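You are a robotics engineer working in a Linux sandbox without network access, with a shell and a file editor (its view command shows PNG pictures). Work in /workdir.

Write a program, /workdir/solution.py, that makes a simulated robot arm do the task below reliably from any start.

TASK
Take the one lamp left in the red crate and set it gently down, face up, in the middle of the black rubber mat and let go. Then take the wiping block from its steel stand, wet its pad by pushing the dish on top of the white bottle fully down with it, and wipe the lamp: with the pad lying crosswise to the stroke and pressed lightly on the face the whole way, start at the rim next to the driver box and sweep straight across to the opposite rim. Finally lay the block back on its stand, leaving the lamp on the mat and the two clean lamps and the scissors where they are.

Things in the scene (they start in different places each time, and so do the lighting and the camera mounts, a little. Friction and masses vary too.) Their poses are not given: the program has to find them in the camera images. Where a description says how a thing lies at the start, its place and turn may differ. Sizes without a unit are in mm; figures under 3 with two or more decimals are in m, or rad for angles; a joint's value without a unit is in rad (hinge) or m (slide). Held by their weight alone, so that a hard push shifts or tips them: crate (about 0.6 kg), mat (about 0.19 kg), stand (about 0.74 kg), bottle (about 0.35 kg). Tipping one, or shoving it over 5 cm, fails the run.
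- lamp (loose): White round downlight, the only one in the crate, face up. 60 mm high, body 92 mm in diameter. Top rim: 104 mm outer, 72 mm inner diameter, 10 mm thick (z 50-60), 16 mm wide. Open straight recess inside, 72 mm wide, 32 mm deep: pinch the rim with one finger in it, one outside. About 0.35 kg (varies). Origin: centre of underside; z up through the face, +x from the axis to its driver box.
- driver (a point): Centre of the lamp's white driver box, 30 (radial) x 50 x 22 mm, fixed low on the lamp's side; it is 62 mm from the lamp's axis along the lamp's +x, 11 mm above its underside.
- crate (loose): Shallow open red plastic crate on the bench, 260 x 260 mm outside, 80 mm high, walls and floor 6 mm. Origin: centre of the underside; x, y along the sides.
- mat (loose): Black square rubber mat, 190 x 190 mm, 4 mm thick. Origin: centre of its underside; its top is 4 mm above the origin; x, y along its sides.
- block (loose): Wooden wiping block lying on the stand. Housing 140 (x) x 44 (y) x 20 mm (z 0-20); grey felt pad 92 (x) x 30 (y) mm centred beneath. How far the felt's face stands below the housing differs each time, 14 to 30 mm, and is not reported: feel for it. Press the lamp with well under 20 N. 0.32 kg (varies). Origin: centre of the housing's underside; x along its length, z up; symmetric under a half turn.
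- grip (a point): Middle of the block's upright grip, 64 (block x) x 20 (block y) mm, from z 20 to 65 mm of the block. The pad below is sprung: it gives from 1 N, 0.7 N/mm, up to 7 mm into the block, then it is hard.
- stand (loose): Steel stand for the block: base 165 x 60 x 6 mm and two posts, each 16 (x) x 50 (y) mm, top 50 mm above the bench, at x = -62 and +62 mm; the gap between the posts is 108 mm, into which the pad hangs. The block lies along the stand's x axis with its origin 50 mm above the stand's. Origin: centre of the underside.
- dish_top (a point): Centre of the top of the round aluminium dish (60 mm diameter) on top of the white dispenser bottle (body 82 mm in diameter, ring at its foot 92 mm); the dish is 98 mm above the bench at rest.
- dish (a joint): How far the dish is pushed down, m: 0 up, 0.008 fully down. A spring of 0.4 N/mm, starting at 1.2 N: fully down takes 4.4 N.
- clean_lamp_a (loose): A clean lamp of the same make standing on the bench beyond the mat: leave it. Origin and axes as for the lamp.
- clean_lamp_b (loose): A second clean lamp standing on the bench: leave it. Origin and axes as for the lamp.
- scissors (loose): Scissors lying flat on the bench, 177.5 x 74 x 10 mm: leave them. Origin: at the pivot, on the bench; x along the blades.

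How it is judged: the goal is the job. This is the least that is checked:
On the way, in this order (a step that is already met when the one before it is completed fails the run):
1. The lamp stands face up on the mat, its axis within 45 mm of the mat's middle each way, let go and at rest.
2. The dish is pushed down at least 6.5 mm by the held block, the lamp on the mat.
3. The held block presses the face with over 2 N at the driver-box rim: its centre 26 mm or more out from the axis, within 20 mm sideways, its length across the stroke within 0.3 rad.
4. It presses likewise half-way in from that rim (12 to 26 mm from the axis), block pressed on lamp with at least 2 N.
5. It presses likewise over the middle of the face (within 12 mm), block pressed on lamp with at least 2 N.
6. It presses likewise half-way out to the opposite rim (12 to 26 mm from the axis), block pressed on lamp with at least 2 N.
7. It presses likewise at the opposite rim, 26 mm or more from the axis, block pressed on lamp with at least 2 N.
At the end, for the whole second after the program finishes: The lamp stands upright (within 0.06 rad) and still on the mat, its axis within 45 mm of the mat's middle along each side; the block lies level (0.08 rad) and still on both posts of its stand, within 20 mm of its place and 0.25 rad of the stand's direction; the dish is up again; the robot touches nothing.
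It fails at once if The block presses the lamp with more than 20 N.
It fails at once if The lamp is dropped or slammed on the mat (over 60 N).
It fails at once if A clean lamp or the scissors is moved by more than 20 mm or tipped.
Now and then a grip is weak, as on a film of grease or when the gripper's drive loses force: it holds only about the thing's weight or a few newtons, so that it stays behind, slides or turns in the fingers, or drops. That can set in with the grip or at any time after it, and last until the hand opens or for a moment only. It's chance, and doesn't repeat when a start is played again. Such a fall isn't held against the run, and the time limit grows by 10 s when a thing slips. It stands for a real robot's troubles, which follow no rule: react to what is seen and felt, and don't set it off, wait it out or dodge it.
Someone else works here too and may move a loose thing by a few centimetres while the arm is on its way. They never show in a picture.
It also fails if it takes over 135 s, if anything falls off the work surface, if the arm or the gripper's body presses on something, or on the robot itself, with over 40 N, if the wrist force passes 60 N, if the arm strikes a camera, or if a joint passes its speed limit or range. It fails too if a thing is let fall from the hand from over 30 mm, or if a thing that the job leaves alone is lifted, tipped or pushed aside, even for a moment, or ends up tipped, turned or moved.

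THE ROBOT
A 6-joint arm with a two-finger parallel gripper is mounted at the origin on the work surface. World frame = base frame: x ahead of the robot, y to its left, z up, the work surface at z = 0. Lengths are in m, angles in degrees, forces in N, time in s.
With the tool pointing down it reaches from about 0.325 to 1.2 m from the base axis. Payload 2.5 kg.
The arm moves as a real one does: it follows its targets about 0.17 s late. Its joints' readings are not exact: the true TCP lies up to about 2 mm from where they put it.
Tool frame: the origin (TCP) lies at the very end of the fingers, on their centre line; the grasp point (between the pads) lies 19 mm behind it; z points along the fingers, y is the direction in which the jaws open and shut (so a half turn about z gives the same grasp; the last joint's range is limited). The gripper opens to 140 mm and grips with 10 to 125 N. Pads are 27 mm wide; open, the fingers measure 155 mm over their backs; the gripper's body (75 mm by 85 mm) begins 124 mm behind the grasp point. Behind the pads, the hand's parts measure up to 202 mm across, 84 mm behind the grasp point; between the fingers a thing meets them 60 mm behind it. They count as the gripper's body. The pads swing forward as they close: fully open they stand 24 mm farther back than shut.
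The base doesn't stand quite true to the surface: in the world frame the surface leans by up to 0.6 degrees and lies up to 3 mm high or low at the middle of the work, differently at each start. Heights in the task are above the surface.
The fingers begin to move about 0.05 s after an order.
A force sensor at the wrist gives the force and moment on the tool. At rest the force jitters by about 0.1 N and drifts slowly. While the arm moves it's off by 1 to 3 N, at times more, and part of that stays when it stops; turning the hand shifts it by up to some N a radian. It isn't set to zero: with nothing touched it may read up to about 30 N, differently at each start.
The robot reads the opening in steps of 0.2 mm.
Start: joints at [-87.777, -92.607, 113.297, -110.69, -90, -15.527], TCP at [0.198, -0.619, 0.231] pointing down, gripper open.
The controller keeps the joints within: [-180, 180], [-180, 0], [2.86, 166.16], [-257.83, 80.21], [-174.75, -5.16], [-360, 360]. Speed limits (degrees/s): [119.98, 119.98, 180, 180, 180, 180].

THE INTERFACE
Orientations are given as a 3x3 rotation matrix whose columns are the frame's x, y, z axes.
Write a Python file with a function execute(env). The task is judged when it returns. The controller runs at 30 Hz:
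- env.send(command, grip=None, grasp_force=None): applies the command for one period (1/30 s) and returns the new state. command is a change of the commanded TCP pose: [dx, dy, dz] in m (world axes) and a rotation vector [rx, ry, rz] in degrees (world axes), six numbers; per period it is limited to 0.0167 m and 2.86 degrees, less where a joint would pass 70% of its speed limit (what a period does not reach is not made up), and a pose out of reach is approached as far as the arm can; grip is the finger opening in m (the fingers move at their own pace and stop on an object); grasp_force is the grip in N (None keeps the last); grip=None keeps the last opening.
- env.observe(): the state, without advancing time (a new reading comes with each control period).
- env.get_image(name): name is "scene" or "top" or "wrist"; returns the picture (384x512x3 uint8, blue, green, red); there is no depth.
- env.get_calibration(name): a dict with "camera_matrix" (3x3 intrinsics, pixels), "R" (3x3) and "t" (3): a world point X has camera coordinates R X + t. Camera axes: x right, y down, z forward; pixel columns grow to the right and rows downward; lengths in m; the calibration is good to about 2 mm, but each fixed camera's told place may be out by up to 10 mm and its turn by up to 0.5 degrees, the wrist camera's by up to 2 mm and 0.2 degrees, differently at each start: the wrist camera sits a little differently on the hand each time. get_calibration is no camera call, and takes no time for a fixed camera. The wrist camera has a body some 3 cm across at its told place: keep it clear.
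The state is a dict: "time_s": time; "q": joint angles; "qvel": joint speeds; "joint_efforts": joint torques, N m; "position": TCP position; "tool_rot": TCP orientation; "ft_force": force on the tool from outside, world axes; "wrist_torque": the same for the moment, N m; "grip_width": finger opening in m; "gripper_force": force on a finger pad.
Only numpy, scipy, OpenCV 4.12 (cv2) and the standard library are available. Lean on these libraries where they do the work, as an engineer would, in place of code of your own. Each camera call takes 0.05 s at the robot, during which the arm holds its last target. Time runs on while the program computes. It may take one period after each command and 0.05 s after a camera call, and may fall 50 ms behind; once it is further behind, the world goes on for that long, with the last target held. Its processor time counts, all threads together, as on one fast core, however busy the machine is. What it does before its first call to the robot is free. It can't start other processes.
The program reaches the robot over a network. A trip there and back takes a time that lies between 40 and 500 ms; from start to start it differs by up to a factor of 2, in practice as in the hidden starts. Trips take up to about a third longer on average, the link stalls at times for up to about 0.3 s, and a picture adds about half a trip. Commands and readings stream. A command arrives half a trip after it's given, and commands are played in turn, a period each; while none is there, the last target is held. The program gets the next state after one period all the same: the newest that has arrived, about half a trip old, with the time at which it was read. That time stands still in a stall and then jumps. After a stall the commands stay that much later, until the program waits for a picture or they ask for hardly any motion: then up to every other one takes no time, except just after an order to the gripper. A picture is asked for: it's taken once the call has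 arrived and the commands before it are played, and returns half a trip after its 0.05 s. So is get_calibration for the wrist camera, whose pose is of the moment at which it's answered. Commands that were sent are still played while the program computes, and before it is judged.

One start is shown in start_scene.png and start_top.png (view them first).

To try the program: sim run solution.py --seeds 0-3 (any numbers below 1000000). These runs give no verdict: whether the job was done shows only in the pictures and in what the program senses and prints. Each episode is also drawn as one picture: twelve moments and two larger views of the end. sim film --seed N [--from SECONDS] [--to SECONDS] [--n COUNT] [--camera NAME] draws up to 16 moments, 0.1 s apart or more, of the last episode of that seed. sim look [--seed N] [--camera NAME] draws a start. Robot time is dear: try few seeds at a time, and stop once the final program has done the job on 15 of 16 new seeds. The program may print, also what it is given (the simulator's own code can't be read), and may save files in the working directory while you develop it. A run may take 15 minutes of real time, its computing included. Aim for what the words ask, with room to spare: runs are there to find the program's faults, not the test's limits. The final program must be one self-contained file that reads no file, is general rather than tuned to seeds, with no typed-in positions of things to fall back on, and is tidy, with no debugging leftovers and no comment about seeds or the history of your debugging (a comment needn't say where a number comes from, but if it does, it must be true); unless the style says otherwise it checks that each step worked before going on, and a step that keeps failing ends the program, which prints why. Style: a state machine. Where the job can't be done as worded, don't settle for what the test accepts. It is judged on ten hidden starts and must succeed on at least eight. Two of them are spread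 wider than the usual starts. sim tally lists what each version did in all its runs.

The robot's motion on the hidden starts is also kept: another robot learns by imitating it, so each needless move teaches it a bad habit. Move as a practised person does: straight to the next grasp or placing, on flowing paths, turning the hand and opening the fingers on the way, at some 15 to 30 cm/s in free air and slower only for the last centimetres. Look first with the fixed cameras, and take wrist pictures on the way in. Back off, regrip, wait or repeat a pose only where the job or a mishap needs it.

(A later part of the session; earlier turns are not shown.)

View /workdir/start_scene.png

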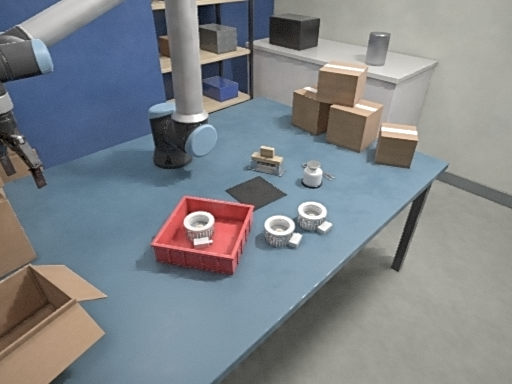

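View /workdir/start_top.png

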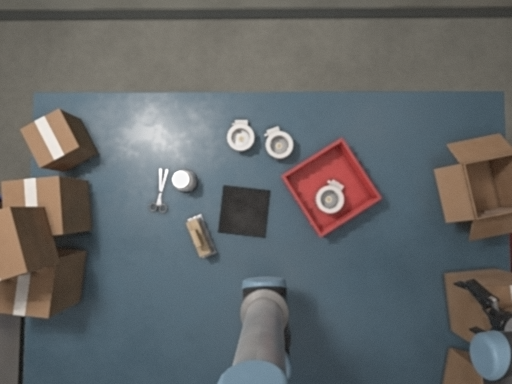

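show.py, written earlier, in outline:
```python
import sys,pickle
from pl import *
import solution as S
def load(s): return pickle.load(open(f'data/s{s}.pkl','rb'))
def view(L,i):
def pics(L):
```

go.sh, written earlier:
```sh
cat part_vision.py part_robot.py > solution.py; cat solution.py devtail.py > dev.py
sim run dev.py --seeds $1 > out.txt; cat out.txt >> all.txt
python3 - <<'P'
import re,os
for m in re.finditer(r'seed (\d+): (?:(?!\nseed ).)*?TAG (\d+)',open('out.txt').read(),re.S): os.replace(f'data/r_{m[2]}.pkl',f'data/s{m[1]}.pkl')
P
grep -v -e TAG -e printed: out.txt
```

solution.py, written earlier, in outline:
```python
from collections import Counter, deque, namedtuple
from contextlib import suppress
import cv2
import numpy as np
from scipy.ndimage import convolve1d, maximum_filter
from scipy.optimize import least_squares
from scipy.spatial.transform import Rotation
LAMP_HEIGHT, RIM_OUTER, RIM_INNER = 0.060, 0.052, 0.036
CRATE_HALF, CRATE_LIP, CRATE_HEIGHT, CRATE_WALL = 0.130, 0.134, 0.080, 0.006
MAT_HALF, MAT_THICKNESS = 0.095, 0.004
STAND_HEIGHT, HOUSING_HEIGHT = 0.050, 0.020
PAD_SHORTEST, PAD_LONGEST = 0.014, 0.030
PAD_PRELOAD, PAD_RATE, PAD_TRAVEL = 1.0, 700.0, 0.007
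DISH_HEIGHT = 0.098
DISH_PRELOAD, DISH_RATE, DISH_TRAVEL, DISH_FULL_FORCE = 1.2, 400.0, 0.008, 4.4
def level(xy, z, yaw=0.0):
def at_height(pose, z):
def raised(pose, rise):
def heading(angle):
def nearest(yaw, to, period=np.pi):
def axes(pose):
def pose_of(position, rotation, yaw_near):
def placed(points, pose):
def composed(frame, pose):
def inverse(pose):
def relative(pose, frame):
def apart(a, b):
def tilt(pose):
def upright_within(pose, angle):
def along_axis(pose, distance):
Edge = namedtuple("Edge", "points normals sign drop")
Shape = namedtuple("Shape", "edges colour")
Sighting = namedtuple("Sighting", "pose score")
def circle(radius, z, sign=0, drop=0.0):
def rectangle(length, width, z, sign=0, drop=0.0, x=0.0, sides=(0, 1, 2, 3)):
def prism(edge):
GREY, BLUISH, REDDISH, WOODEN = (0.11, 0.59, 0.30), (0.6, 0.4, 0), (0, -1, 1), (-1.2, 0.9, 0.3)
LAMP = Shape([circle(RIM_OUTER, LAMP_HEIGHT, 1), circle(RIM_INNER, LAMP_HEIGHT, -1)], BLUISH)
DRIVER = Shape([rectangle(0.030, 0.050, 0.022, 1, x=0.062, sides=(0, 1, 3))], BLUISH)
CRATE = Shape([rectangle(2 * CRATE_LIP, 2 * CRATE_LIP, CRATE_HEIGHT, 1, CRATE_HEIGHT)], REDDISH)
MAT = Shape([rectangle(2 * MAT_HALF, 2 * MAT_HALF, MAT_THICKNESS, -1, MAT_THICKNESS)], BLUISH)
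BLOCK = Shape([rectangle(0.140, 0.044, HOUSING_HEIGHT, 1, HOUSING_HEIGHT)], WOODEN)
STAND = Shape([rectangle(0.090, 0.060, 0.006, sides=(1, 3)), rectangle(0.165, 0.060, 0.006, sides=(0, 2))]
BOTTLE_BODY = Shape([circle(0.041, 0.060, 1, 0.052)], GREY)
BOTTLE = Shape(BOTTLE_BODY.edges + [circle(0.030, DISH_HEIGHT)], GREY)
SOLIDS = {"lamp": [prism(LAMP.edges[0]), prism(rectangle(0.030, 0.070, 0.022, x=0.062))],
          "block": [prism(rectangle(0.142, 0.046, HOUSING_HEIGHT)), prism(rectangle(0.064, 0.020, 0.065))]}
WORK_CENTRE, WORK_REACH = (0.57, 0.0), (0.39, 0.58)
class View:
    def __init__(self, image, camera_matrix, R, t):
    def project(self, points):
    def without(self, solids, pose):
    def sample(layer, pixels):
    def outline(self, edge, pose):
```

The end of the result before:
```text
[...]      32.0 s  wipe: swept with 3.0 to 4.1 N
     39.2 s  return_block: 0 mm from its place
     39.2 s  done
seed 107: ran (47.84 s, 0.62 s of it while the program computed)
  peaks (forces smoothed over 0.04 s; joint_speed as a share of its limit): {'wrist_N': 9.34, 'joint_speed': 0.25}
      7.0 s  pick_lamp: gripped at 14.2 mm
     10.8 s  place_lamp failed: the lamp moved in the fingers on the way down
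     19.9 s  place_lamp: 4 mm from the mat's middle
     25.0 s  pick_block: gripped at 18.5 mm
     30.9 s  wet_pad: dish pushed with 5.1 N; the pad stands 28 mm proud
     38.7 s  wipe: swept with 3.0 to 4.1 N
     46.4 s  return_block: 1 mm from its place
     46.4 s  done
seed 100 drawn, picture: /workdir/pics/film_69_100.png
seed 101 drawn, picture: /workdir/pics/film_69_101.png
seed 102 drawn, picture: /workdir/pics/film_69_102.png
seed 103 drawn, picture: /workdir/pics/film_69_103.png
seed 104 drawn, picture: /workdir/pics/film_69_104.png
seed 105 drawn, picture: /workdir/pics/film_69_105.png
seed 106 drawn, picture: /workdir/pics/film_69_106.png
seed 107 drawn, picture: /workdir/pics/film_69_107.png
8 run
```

```bash
cd /workdir; sim film --seed 103 --from 12.5 --to 24.5 --n 12 --camera wrist; sim film --seed 104 --from 24.5 --to 34.5 --n 12 --camera wrist;  sim film --seed 107 --from 9.5 --to 20 --n 12 --camera wrist
```

```text
picture: /workdir/pics/part_1_103.png
picture: /workdir/pics/part_2_104.png
picture: /workdir/pics/part_3_107.png
```

View /workdir/pics/part_1_103.png

View /workdir/pics/part_2_104.png

View /workdir/pics/part_3_107.png

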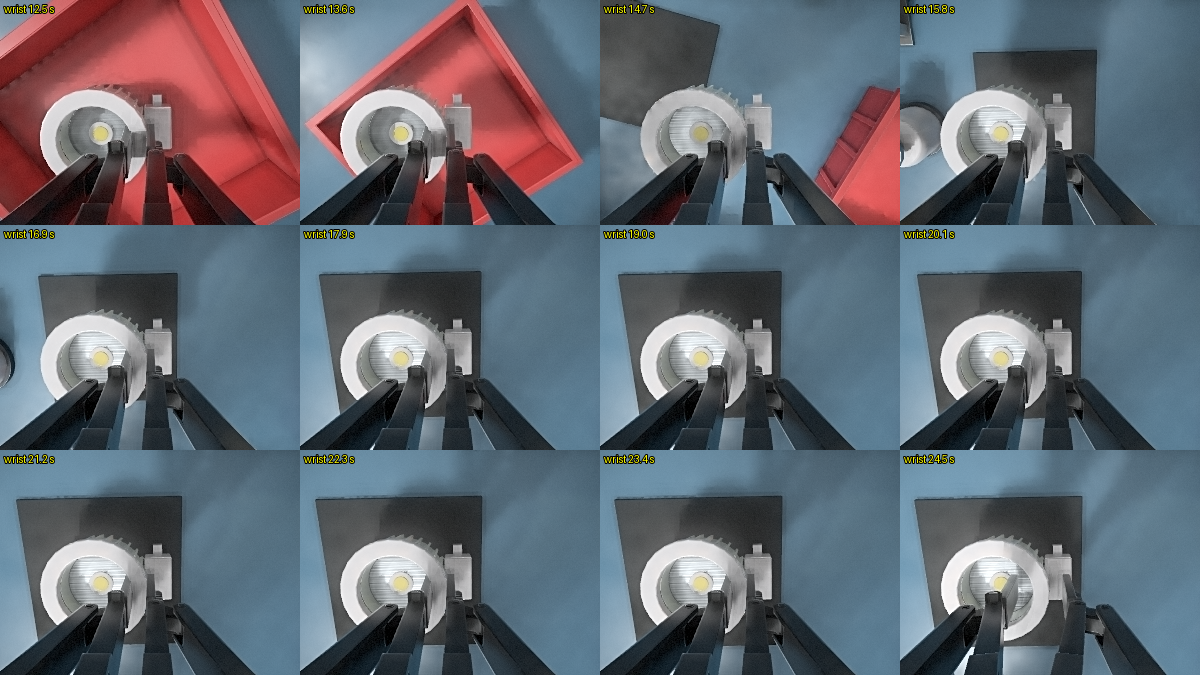

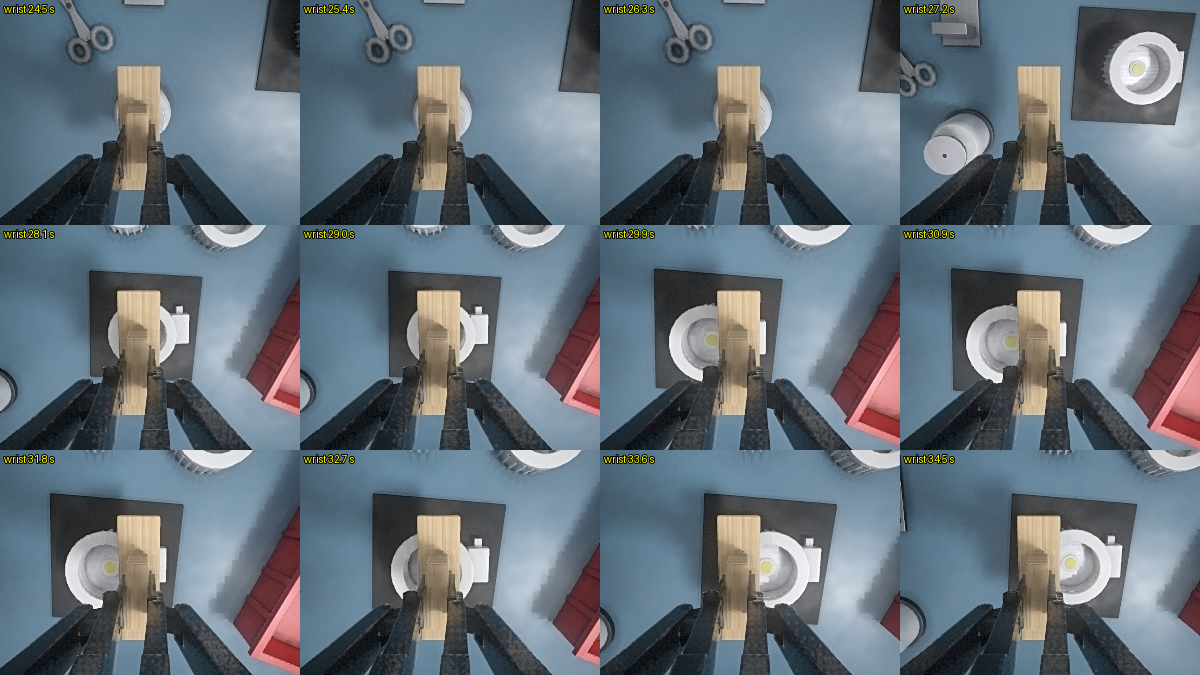

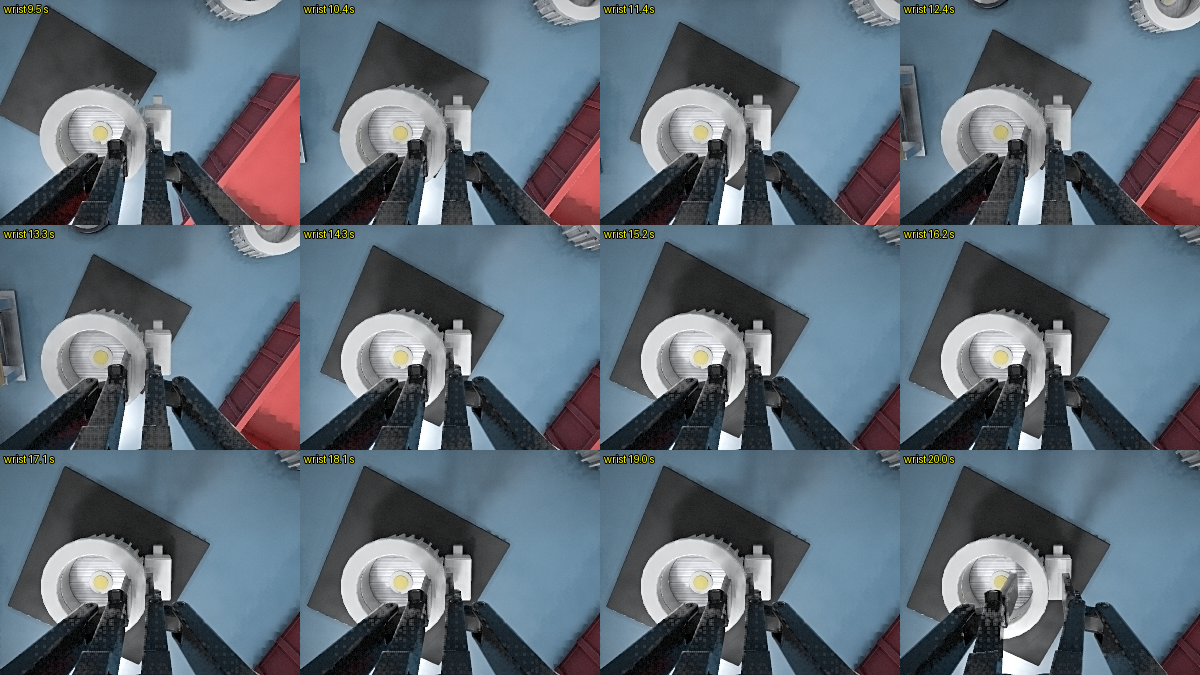

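```bash
cd /workdir; echo '{}' > inj.json; bash go.sh 103,107 | grep -v -e survey -e drawn; cat > t4.py <<'E'
from show import *
import solution as S,sys
def hp(st): return S.pose_of(st['position'],st['tool_rot']@S.POINTING_DOWN,0)
for s in (103,107,8,9,12,13,14,15,16,17,18,19,20,21,22,23,24,25):
    L=load(s);mats=sorted({j for j,n,*_ in L['loc'] if n==['MAT'] and j>0})
    best=lambda j,nm:max([x for x in L['loc'] if x[0]==j and x[1]==[nm]],key=lambda x:x[4])
    rel=[j for j in mats if L['pics'][j][2]['grip_width']>.03][0];j=rel-1
    h=S.relative(best(j,'LAMP')[3],hp(L['pics'][j][2]));nom=S.relative([x for x in L['loc'] if x[0]==j][0][2],hp(L['pics'][j][2]))
    z=L['pics'][rel][2]['position'][2];lz=best(rel,'LAMP')[3][2];mz=best(j,'MAT')[3][2]
    print(s,'held z %.1f nom %.1f tilt %.3f sc %.2f| mat z %.1f sc %.2f| touch %.1f touch_nom %.1f'%(h[2]*1e3,nom[2]*1e3,S.tilt(h),best(j,'LAMP')[4],mz*1e3,best(j,'MAT')[4],(z+h[2]-mz-.004)*1e3,(z+nom[2]-mz-.004)*1e3),' rim-z pred %.1f'%((z+S.placed(np.array([0,0,.06]),h)[2]-.06-mz-.004)*1e3))
E
python3 t4.py
```

```text
seed 103: ran (42.99 s, 0.73 s of it while the program computed)
  peaks (forces smoothed over 0.04 s; joint_speed as a share of its limit): {'wrist_N': 6.29, 'joint_speed': 0.33}; upsets: ['mat was moved 18 mm at 8.8 s']
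      6.4 s  pick_lamp: gripped at 14.4 mm
     15.6 s  place_lamp: 4 mm from the mat's middle
     20.8 s  pick_block: gripped at 18.5 mm
     26.9 s  wet_pad: dish pushed with 4.9 N; the pad stands 20 mm proud
     34.2 s  wipe: swept with 3.0 to 4.3 N
     41.5 s  return_block: 0 mm from its place
     41.5 s  done
seed 107: ran (43.82 s, 0.57 s of it while the program computed)
  peaks (forces smoothed over 0.04 s; joint_speed as a share of its limit): {'wrist_N': 9.18, 'joint_speed': 0.24}
      6.6 s  pick_lamp: gripped at 15.1 mm
     16.0 s  place_lamp: 2 mm from the mat's middle
     21.1 s  pick_block: gripped at 18.5 mm
     26.9 s  wet_pad: dish pushed with 5.0 N; the pad stands 27 mm proud
     34.5 s  wipe: swept with 3.2 to 4.1 N
     42.3 s  return_block: 1 mm from its place
     42.3 s  done
2 run
103 held z -39.6 nom -38.0 tilt 0.058 sc 0.80| mat z -5.6 sc 0.97| touch -1.4 touch_nom 0.2  rim-z pred -1.5
107 held z -39.7 nom -38.0 tilt 0.023 sc 0.79| mat z -3.5 sc 1.00| touch -1.9 touch_nom -0.2  rim-z pred -1.9
8 held z -39.4 nom -38.0 tilt 0.049 sc 0.77| mat z -2.8 sc 1.00| touch -0.8 touch_nom 0.5  rim-z pred -0.9
9 held z -39.9 nom -38.0 tilt 0.078 sc 0.83| mat z -2.7 sc 1.00| touch -0.9 touch_nom 1.0  rim-z pred -1.0
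12 held z -38.3 nom -38.0 tilt 0.028 sc 0.88| mat z -0.6 sc 0.99| touch 1.2 touch_nom 1.5  rim-z pred 1.2
13 held z -39.7 nom -38.0 tilt 0.058 sc 0.88| mat z -1.2 sc 1.00| touch -0.4 touch_nom 1.3  rim-z pred -0.5
14 held z -39.0 nom -38.0 tilt 0.029 sc 0.96| mat z -2.3 sc 1.00| touch -0.0 touch_nom 1.0  rim-z pred -0.1
15 held z -38.3 nom -38.0 tilt 0.037 sc 0.95| mat z -4.7 sc 1.00| touch -0.4 touch_nom -0.1  rim-z pred -0.5
16 held z -38.4 nom -38.0 tilt 0.041 sc 0.94| mat z 0.6 sc 0.99| touch 0.6 touch_nom 1.0  rim-z pred 0.5
17 held z -39.5 nom -38.0 tilt 0.074 sc 0.61| mat z -0.0 sc 1.00| touch -0.8 touch_nom 0.7  rim-z pred -1.0
18 held z -39.8 nom -38.0 tilt 0.035 sc 0.85| mat z 1.5 sc 1.00| touch -2.0 touch_nom -0.2  rim-z pred -2.1
19 held z -42.2 nom -38.0 tilt 0.034 sc 0.83| mat z -3.5 sc 1.00| touch -2.1 touch_nom 2.1  rim-z pred -2.2
20 held z -37.8 nom -38.0 tilt 0.035 sc 0.83| mat z -2.5 sc 1.00| touch -0.4 touch_nom -0.6  rim-z pred -0.5
21 held z -39.2 nom -38.0 tilt 0.047 sc 0.91| mat z -0.5 sc 1.00| touch 0.2 touch_nom 1.4  rim-z pred 0.1
22 held z -38.0 nom -38.0 tilt 0.034 sc 0.87| mat z -4.7 sc 1.00| touch 1.2 touch_nom 1.2  rim-z pred 1.2
23 held z -39.8 nom -38.0 tilt 0.031 sc 0.92| mat z 1.3 sc 1.00| touch -0.6 touch_nom 1.1  rim-z pred -0.7
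24 held z -38.7 nom -38.0 tilt 0.022 sc 0.81| mat z -2.8 sc 0.96| touch -1.0 touch_nom -0.3  rim-z pred -1.0
25 held z -38.5 nom -38.0 tilt 0.050 sc 0.88| mat z -2.6 sc 1.00| touch 0.3 touch_nom 0.8  rim-z pred 0.3
```

```bash
cd /workdir; cmp solution.py v_final1.py; sim run solution.py --seeds 108-115 | grep -v -e printed: -e survey:
```

```text
seed 108: ran (42.47 s, 0.6 s of it while the program computed)
  peaks (forces smoothed over 0.04 s; joint_speed as a share of its limit): {'wrist_N': 7.15, 'joint_speed': 0.27}; upsets: ['mat was moved 27 mm at 8.3 s']
      6.4 s  pick_lamp: gripped at 14.7 mm
     14.1 s  place_lamp: 1 mm from the mat's middle
     19.5 s  pick_block: gripped at 18.5 mm
     24.8 s  wet_pad: dish pushed with 5.1 N; the pad stands 26 mm proud
     32.4 s  wipe: swept with 3.2 to 4.2 N
     41.0 s  return_block: 1 mm from its place
     41.0 s  done
seed 109: ran (41.02 s, 0.91 s of it while the program computed)
  peaks (forces smoothed over 0.04 s; joint_speed as a share of its limit): {'wrist_N': 7.84, 'joint_speed': 0.28}
      6.8 s  pick_lamp: gripped at 14.2 mm
     14.3 s  place_lamp: 1 mm from the mat's middle
     19.1 s  pick_block: gripped at 18.3 mm
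     25.4 s  wet_pad: dish pushed with 4.9 N; the pad stands 14 mm proud
     32.3 s  wipe: swept with 3.1 to 4.2 N
     39.5 s  return_block: 1 mm from its place
     39.5 s  done
seed 110: ran (44.4 s, 0.45 s of it while the program computed)
  peaks (forces smoothed over 0.04 s; joint_speed as a share of its limit): {'wrist_N': 10.1, 'joint_speed': 0.25}
      7.2 s  pick_lamp: gripped at 14.0 mm
     15.1 s  place_lamp: 1 mm from the mat's middle
     20.3 s  pick_block: gripped at 18.3 mm
     26.2 s  wet_pad: dish pushed with 5.6 N; the pad stands 25 mm proud
     34.1 s  wipe: swept with 2.9 to 4.4 N
     42.8 s  return_block: 1 mm from its place
     42.8 s  done
seed 111: ran (39.68 s, 0.57 s of it while the program computed)
  peaks (forces smoothed over 0.04 s; joint_speed as a share of its limit): {'wrist_N': 6.01, 'joint_speed': 0.26}
      6.3 s  pick_lamp: gripped at 14.2 mm
     14.1 s  place_lamp: 1 mm from the mat's middle
     18.5 s  pick_block: gripped at 18.5 mm
     23.7 s  wet_pad: dish pushed with 4.9 N; the pad stands 30 mm proud
     30.9 s  wipe: swept with 3.2 to 4.3 N
     38.3 s  return_block: 1 mm from its place
     38.3 s  done
seed 112: ran (46.42 s, 0.77 s of it while the program computed)
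  peaks (forces smoothed over 0.04 s; joint_speed as a share of its limit): {'wrist_N': 15.13, 'joint_speed': 0.24}
      7.1 s  pick_lamp: gripped at 14.2 mm
     16.2 s  place_lamp: 2 mm from the mat's middle
     21.6 s  pick_block: gripped at 18.3 mm
     28.7 s  wet_pad: dish pushed with 5.0 N; the pad stands 11 mm proud
     36.3 s  wipe: swept with 3.0 to 4.1 N
     44.9 s  return_block: 1 mm from its place
     44.9 s  done
seed 113: ran (50.18 s, 1.12 s of it while the program computed)
  peaks (forces smoothed over 0.04 s; joint_speed as a share of its limit): {'wrist_N': 7.36, 'joint_speed': 0.29}
      6.4 s  pick_lamp: gripped at 14.2 mm
      7.3 s  place_lamp failed: the lamp slipped out of the fingers
     12.2 s  pick_lamp: gripped at 14.2 mm
     21.1 s  place_lamp: 2 mm from the mat's middle
     26.2 s  pick_block: gripped at 18.5 mm
     32.3 s  wet_pad: dish pushed with 4.9 N; the pad stands 21 mm proud
     41.0 s  wipe: swept with 3.0 to 4.5 N
     48.7 s  return_block: 0 mm from its place
     48.7 s  done
seed 114: ran (46.55 s, 0.85 s of it while the program computed)
  peaks (forces smoothed over 0.04 s; joint_speed as a share of its limit): {'wrist_N': 9.82, 'joint_speed': 0.27}
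      6.8 s  pick_lamp: gripped at 14.2 mm
     15.9 s  place_lamp: 1 mm from the mat's middle
     21.7 s  pick_block: gripped at 18.5 mm
     28.6 s  wet_pad: dish pushed with 5.0 N; the pad stands 16 mm proud
     36.5 s  wipe: swept with 2.9 to 4.1 N
     45.0 s  return_block: 1 mm from its place
     45.0 s  done
seed 115: ran (46.35 s, 0.74 s of it while the program computed)
  peaks (forces smoothed over 0.04 s; joint_speed as a share of its limit): {'wrist_N': 14.72, 'joint_speed': 0.25}
      7.1 s  pick_lamp: gripped at 14.4 mm
     15.2 s  place_lamp: 2 mm from the mat's middle
     20.9 s  pick_block: gripped at 18.5 mm
     27.8 s  wet_pad: dish pushed with 5.0 N; the pad stands 14 mm proud
     35.7 s  wipe: swept with 3.2 to 4.3 N
     44.9 s  return_block: 1 mm from its place
     44.9 s  done
seed 108 drawn, picture: /workdir/pics/film_79_108.png
seed 109 drawn, picture: /workdir/pics/film_79_109.png
seed 110 drawn, picture: /workdir/pics/film_79_110.png
seed 111 drawn, picture: /workdir/pics/film_79_111.png
seed 112 drawn, picture: /workdir/pics/film_79_112.png
seed 113 drawn, picture: /workdir/pics/film_79_113.png
seed 114 drawn, picture: /workdir/pics/film_79_114.png
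seed 115 drawn, picture: /workdir/pics/film_79_115.png
8 run
```

```bash
cd /workdir; python3 - <<'E'
import cv2,glob,numpy as np
T=[]
for s in range(100,116):
    I=cv2.imread(glob.glob(f'pics/film_{69 if s<108 else 79}_{s}.png')[0])
    c=lambda x,y:cv2.resize(I[y+65:y+175,x+70:x+220],(300,220),interpolation=cv2.INTER_CUBIC)
    t=np.hstack([c(0,0),c(900,450),cv2.resize(I[675:,:600],(293,220))]);cv2.putText(t,str(s),(5,20),0,.7,(0,255,255),2);T.append(t)
cv2.imwrite('a.png',np.vstack([np.hstack(T[i:i+2]) for i in range(0,16,2)]))
E
sim tally; mkdir -p dev; mv probe*.py p3.py t*.py vis0.py part_*.py dl.py pl.py show.py dev.py devtail.py go.sh inj.* v_final1.py out.txt all.txt b.png c.png data dev/; rm -rf __pycache__
```

View /workdir/a.png

```text
version 1, probe.py: 2 runs, on seeds 0-1; peak wrist force 0 N, highest fall 0 mm, largest shift of a thing to be left alone 0 mm
version 2, probe2.py: 18 runs, on seeds 2-19; peak wrist force 0 N, highest fall 0 mm, largest shift of a thing to be left alone 0 mm
version 3, p3.py: 2 runs, on seeds 0-1; peak wrist force 1 N, highest fall 0 mm, largest shift of a thing to be left alone 0 mm
version 4, dev.py: 2 runs, on seeds 0-1; peak wrist force 38 N, highest fall 0 mm, largest shift of a thing to be left alone 0 mm
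version 5, dev.py: 6 runs, on seeds 2-7; peak wrist force 24 N, highest fall 0 mm, largest shift of a thing to be left alone 0 mm
version 6, dev.py: 12 runs, on seeds 8-19; peak wrist force 15 N, highest fall 0 mm, largest shift of a thing to be left alone 0 mm
version 7, dev.py: 5 runs, on seeds 4,6-7,10,12; peak wrist force 62 N, highest fall 84 mm, largest shift of a thing to be left alone 1 mm
version 8, dev.py: 3 runs, on seeds 7-9; peak wrist force 64 N, highest fall 60 mm, largest shift of a thing to be left alone 0 mm
version 9, dev.py: 3 runs, on seeds 7,11,13; peak wrist force 60 N, highest fall 0 mm, largest shift of a thing to be left alone 0 mm
version 10, dev.py: 8 runs, on seeds 7,11,20-25; peak wrist force 12 N, highest fall 52 mm, largest shift of a thing to be left alone 0 mm
version 11, solution.py as it stands: 16 runs, on seeds 100-115; peak wrist force 15 N, highest fall 0 mm, largest shift of a thing to be left alone 0 mm
version 12, dev.py: 2 runs, on seeds 103,107; peak wrist force 9 N, highest fall 0 mm, largest shift of a thing to be left alone 0 mm
```

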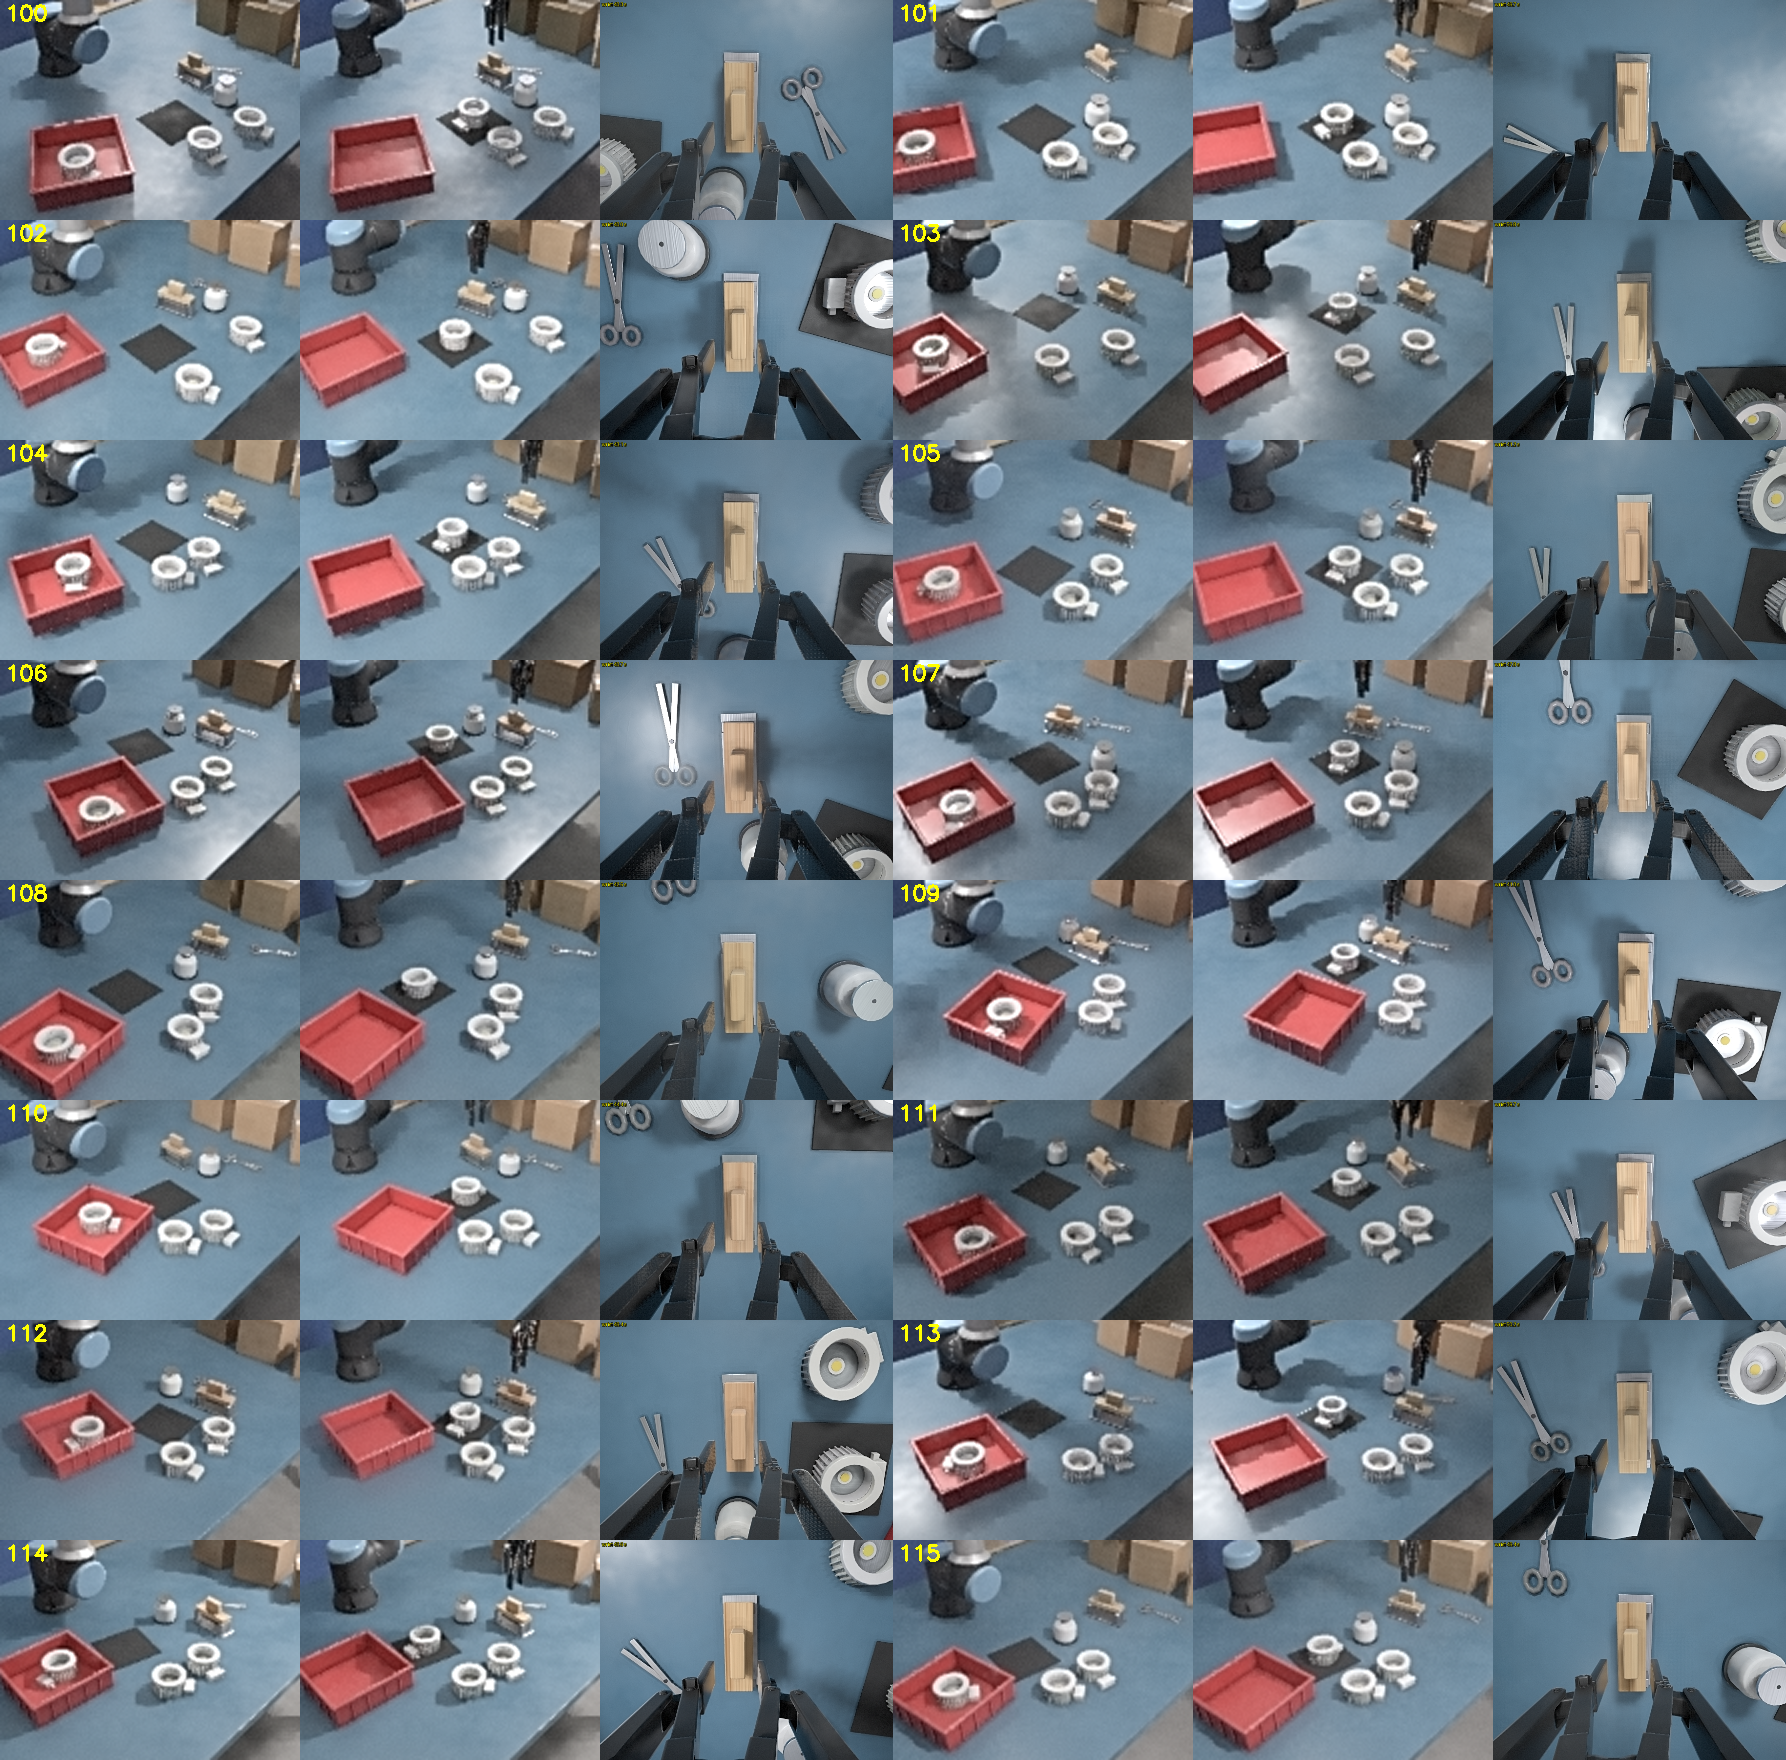

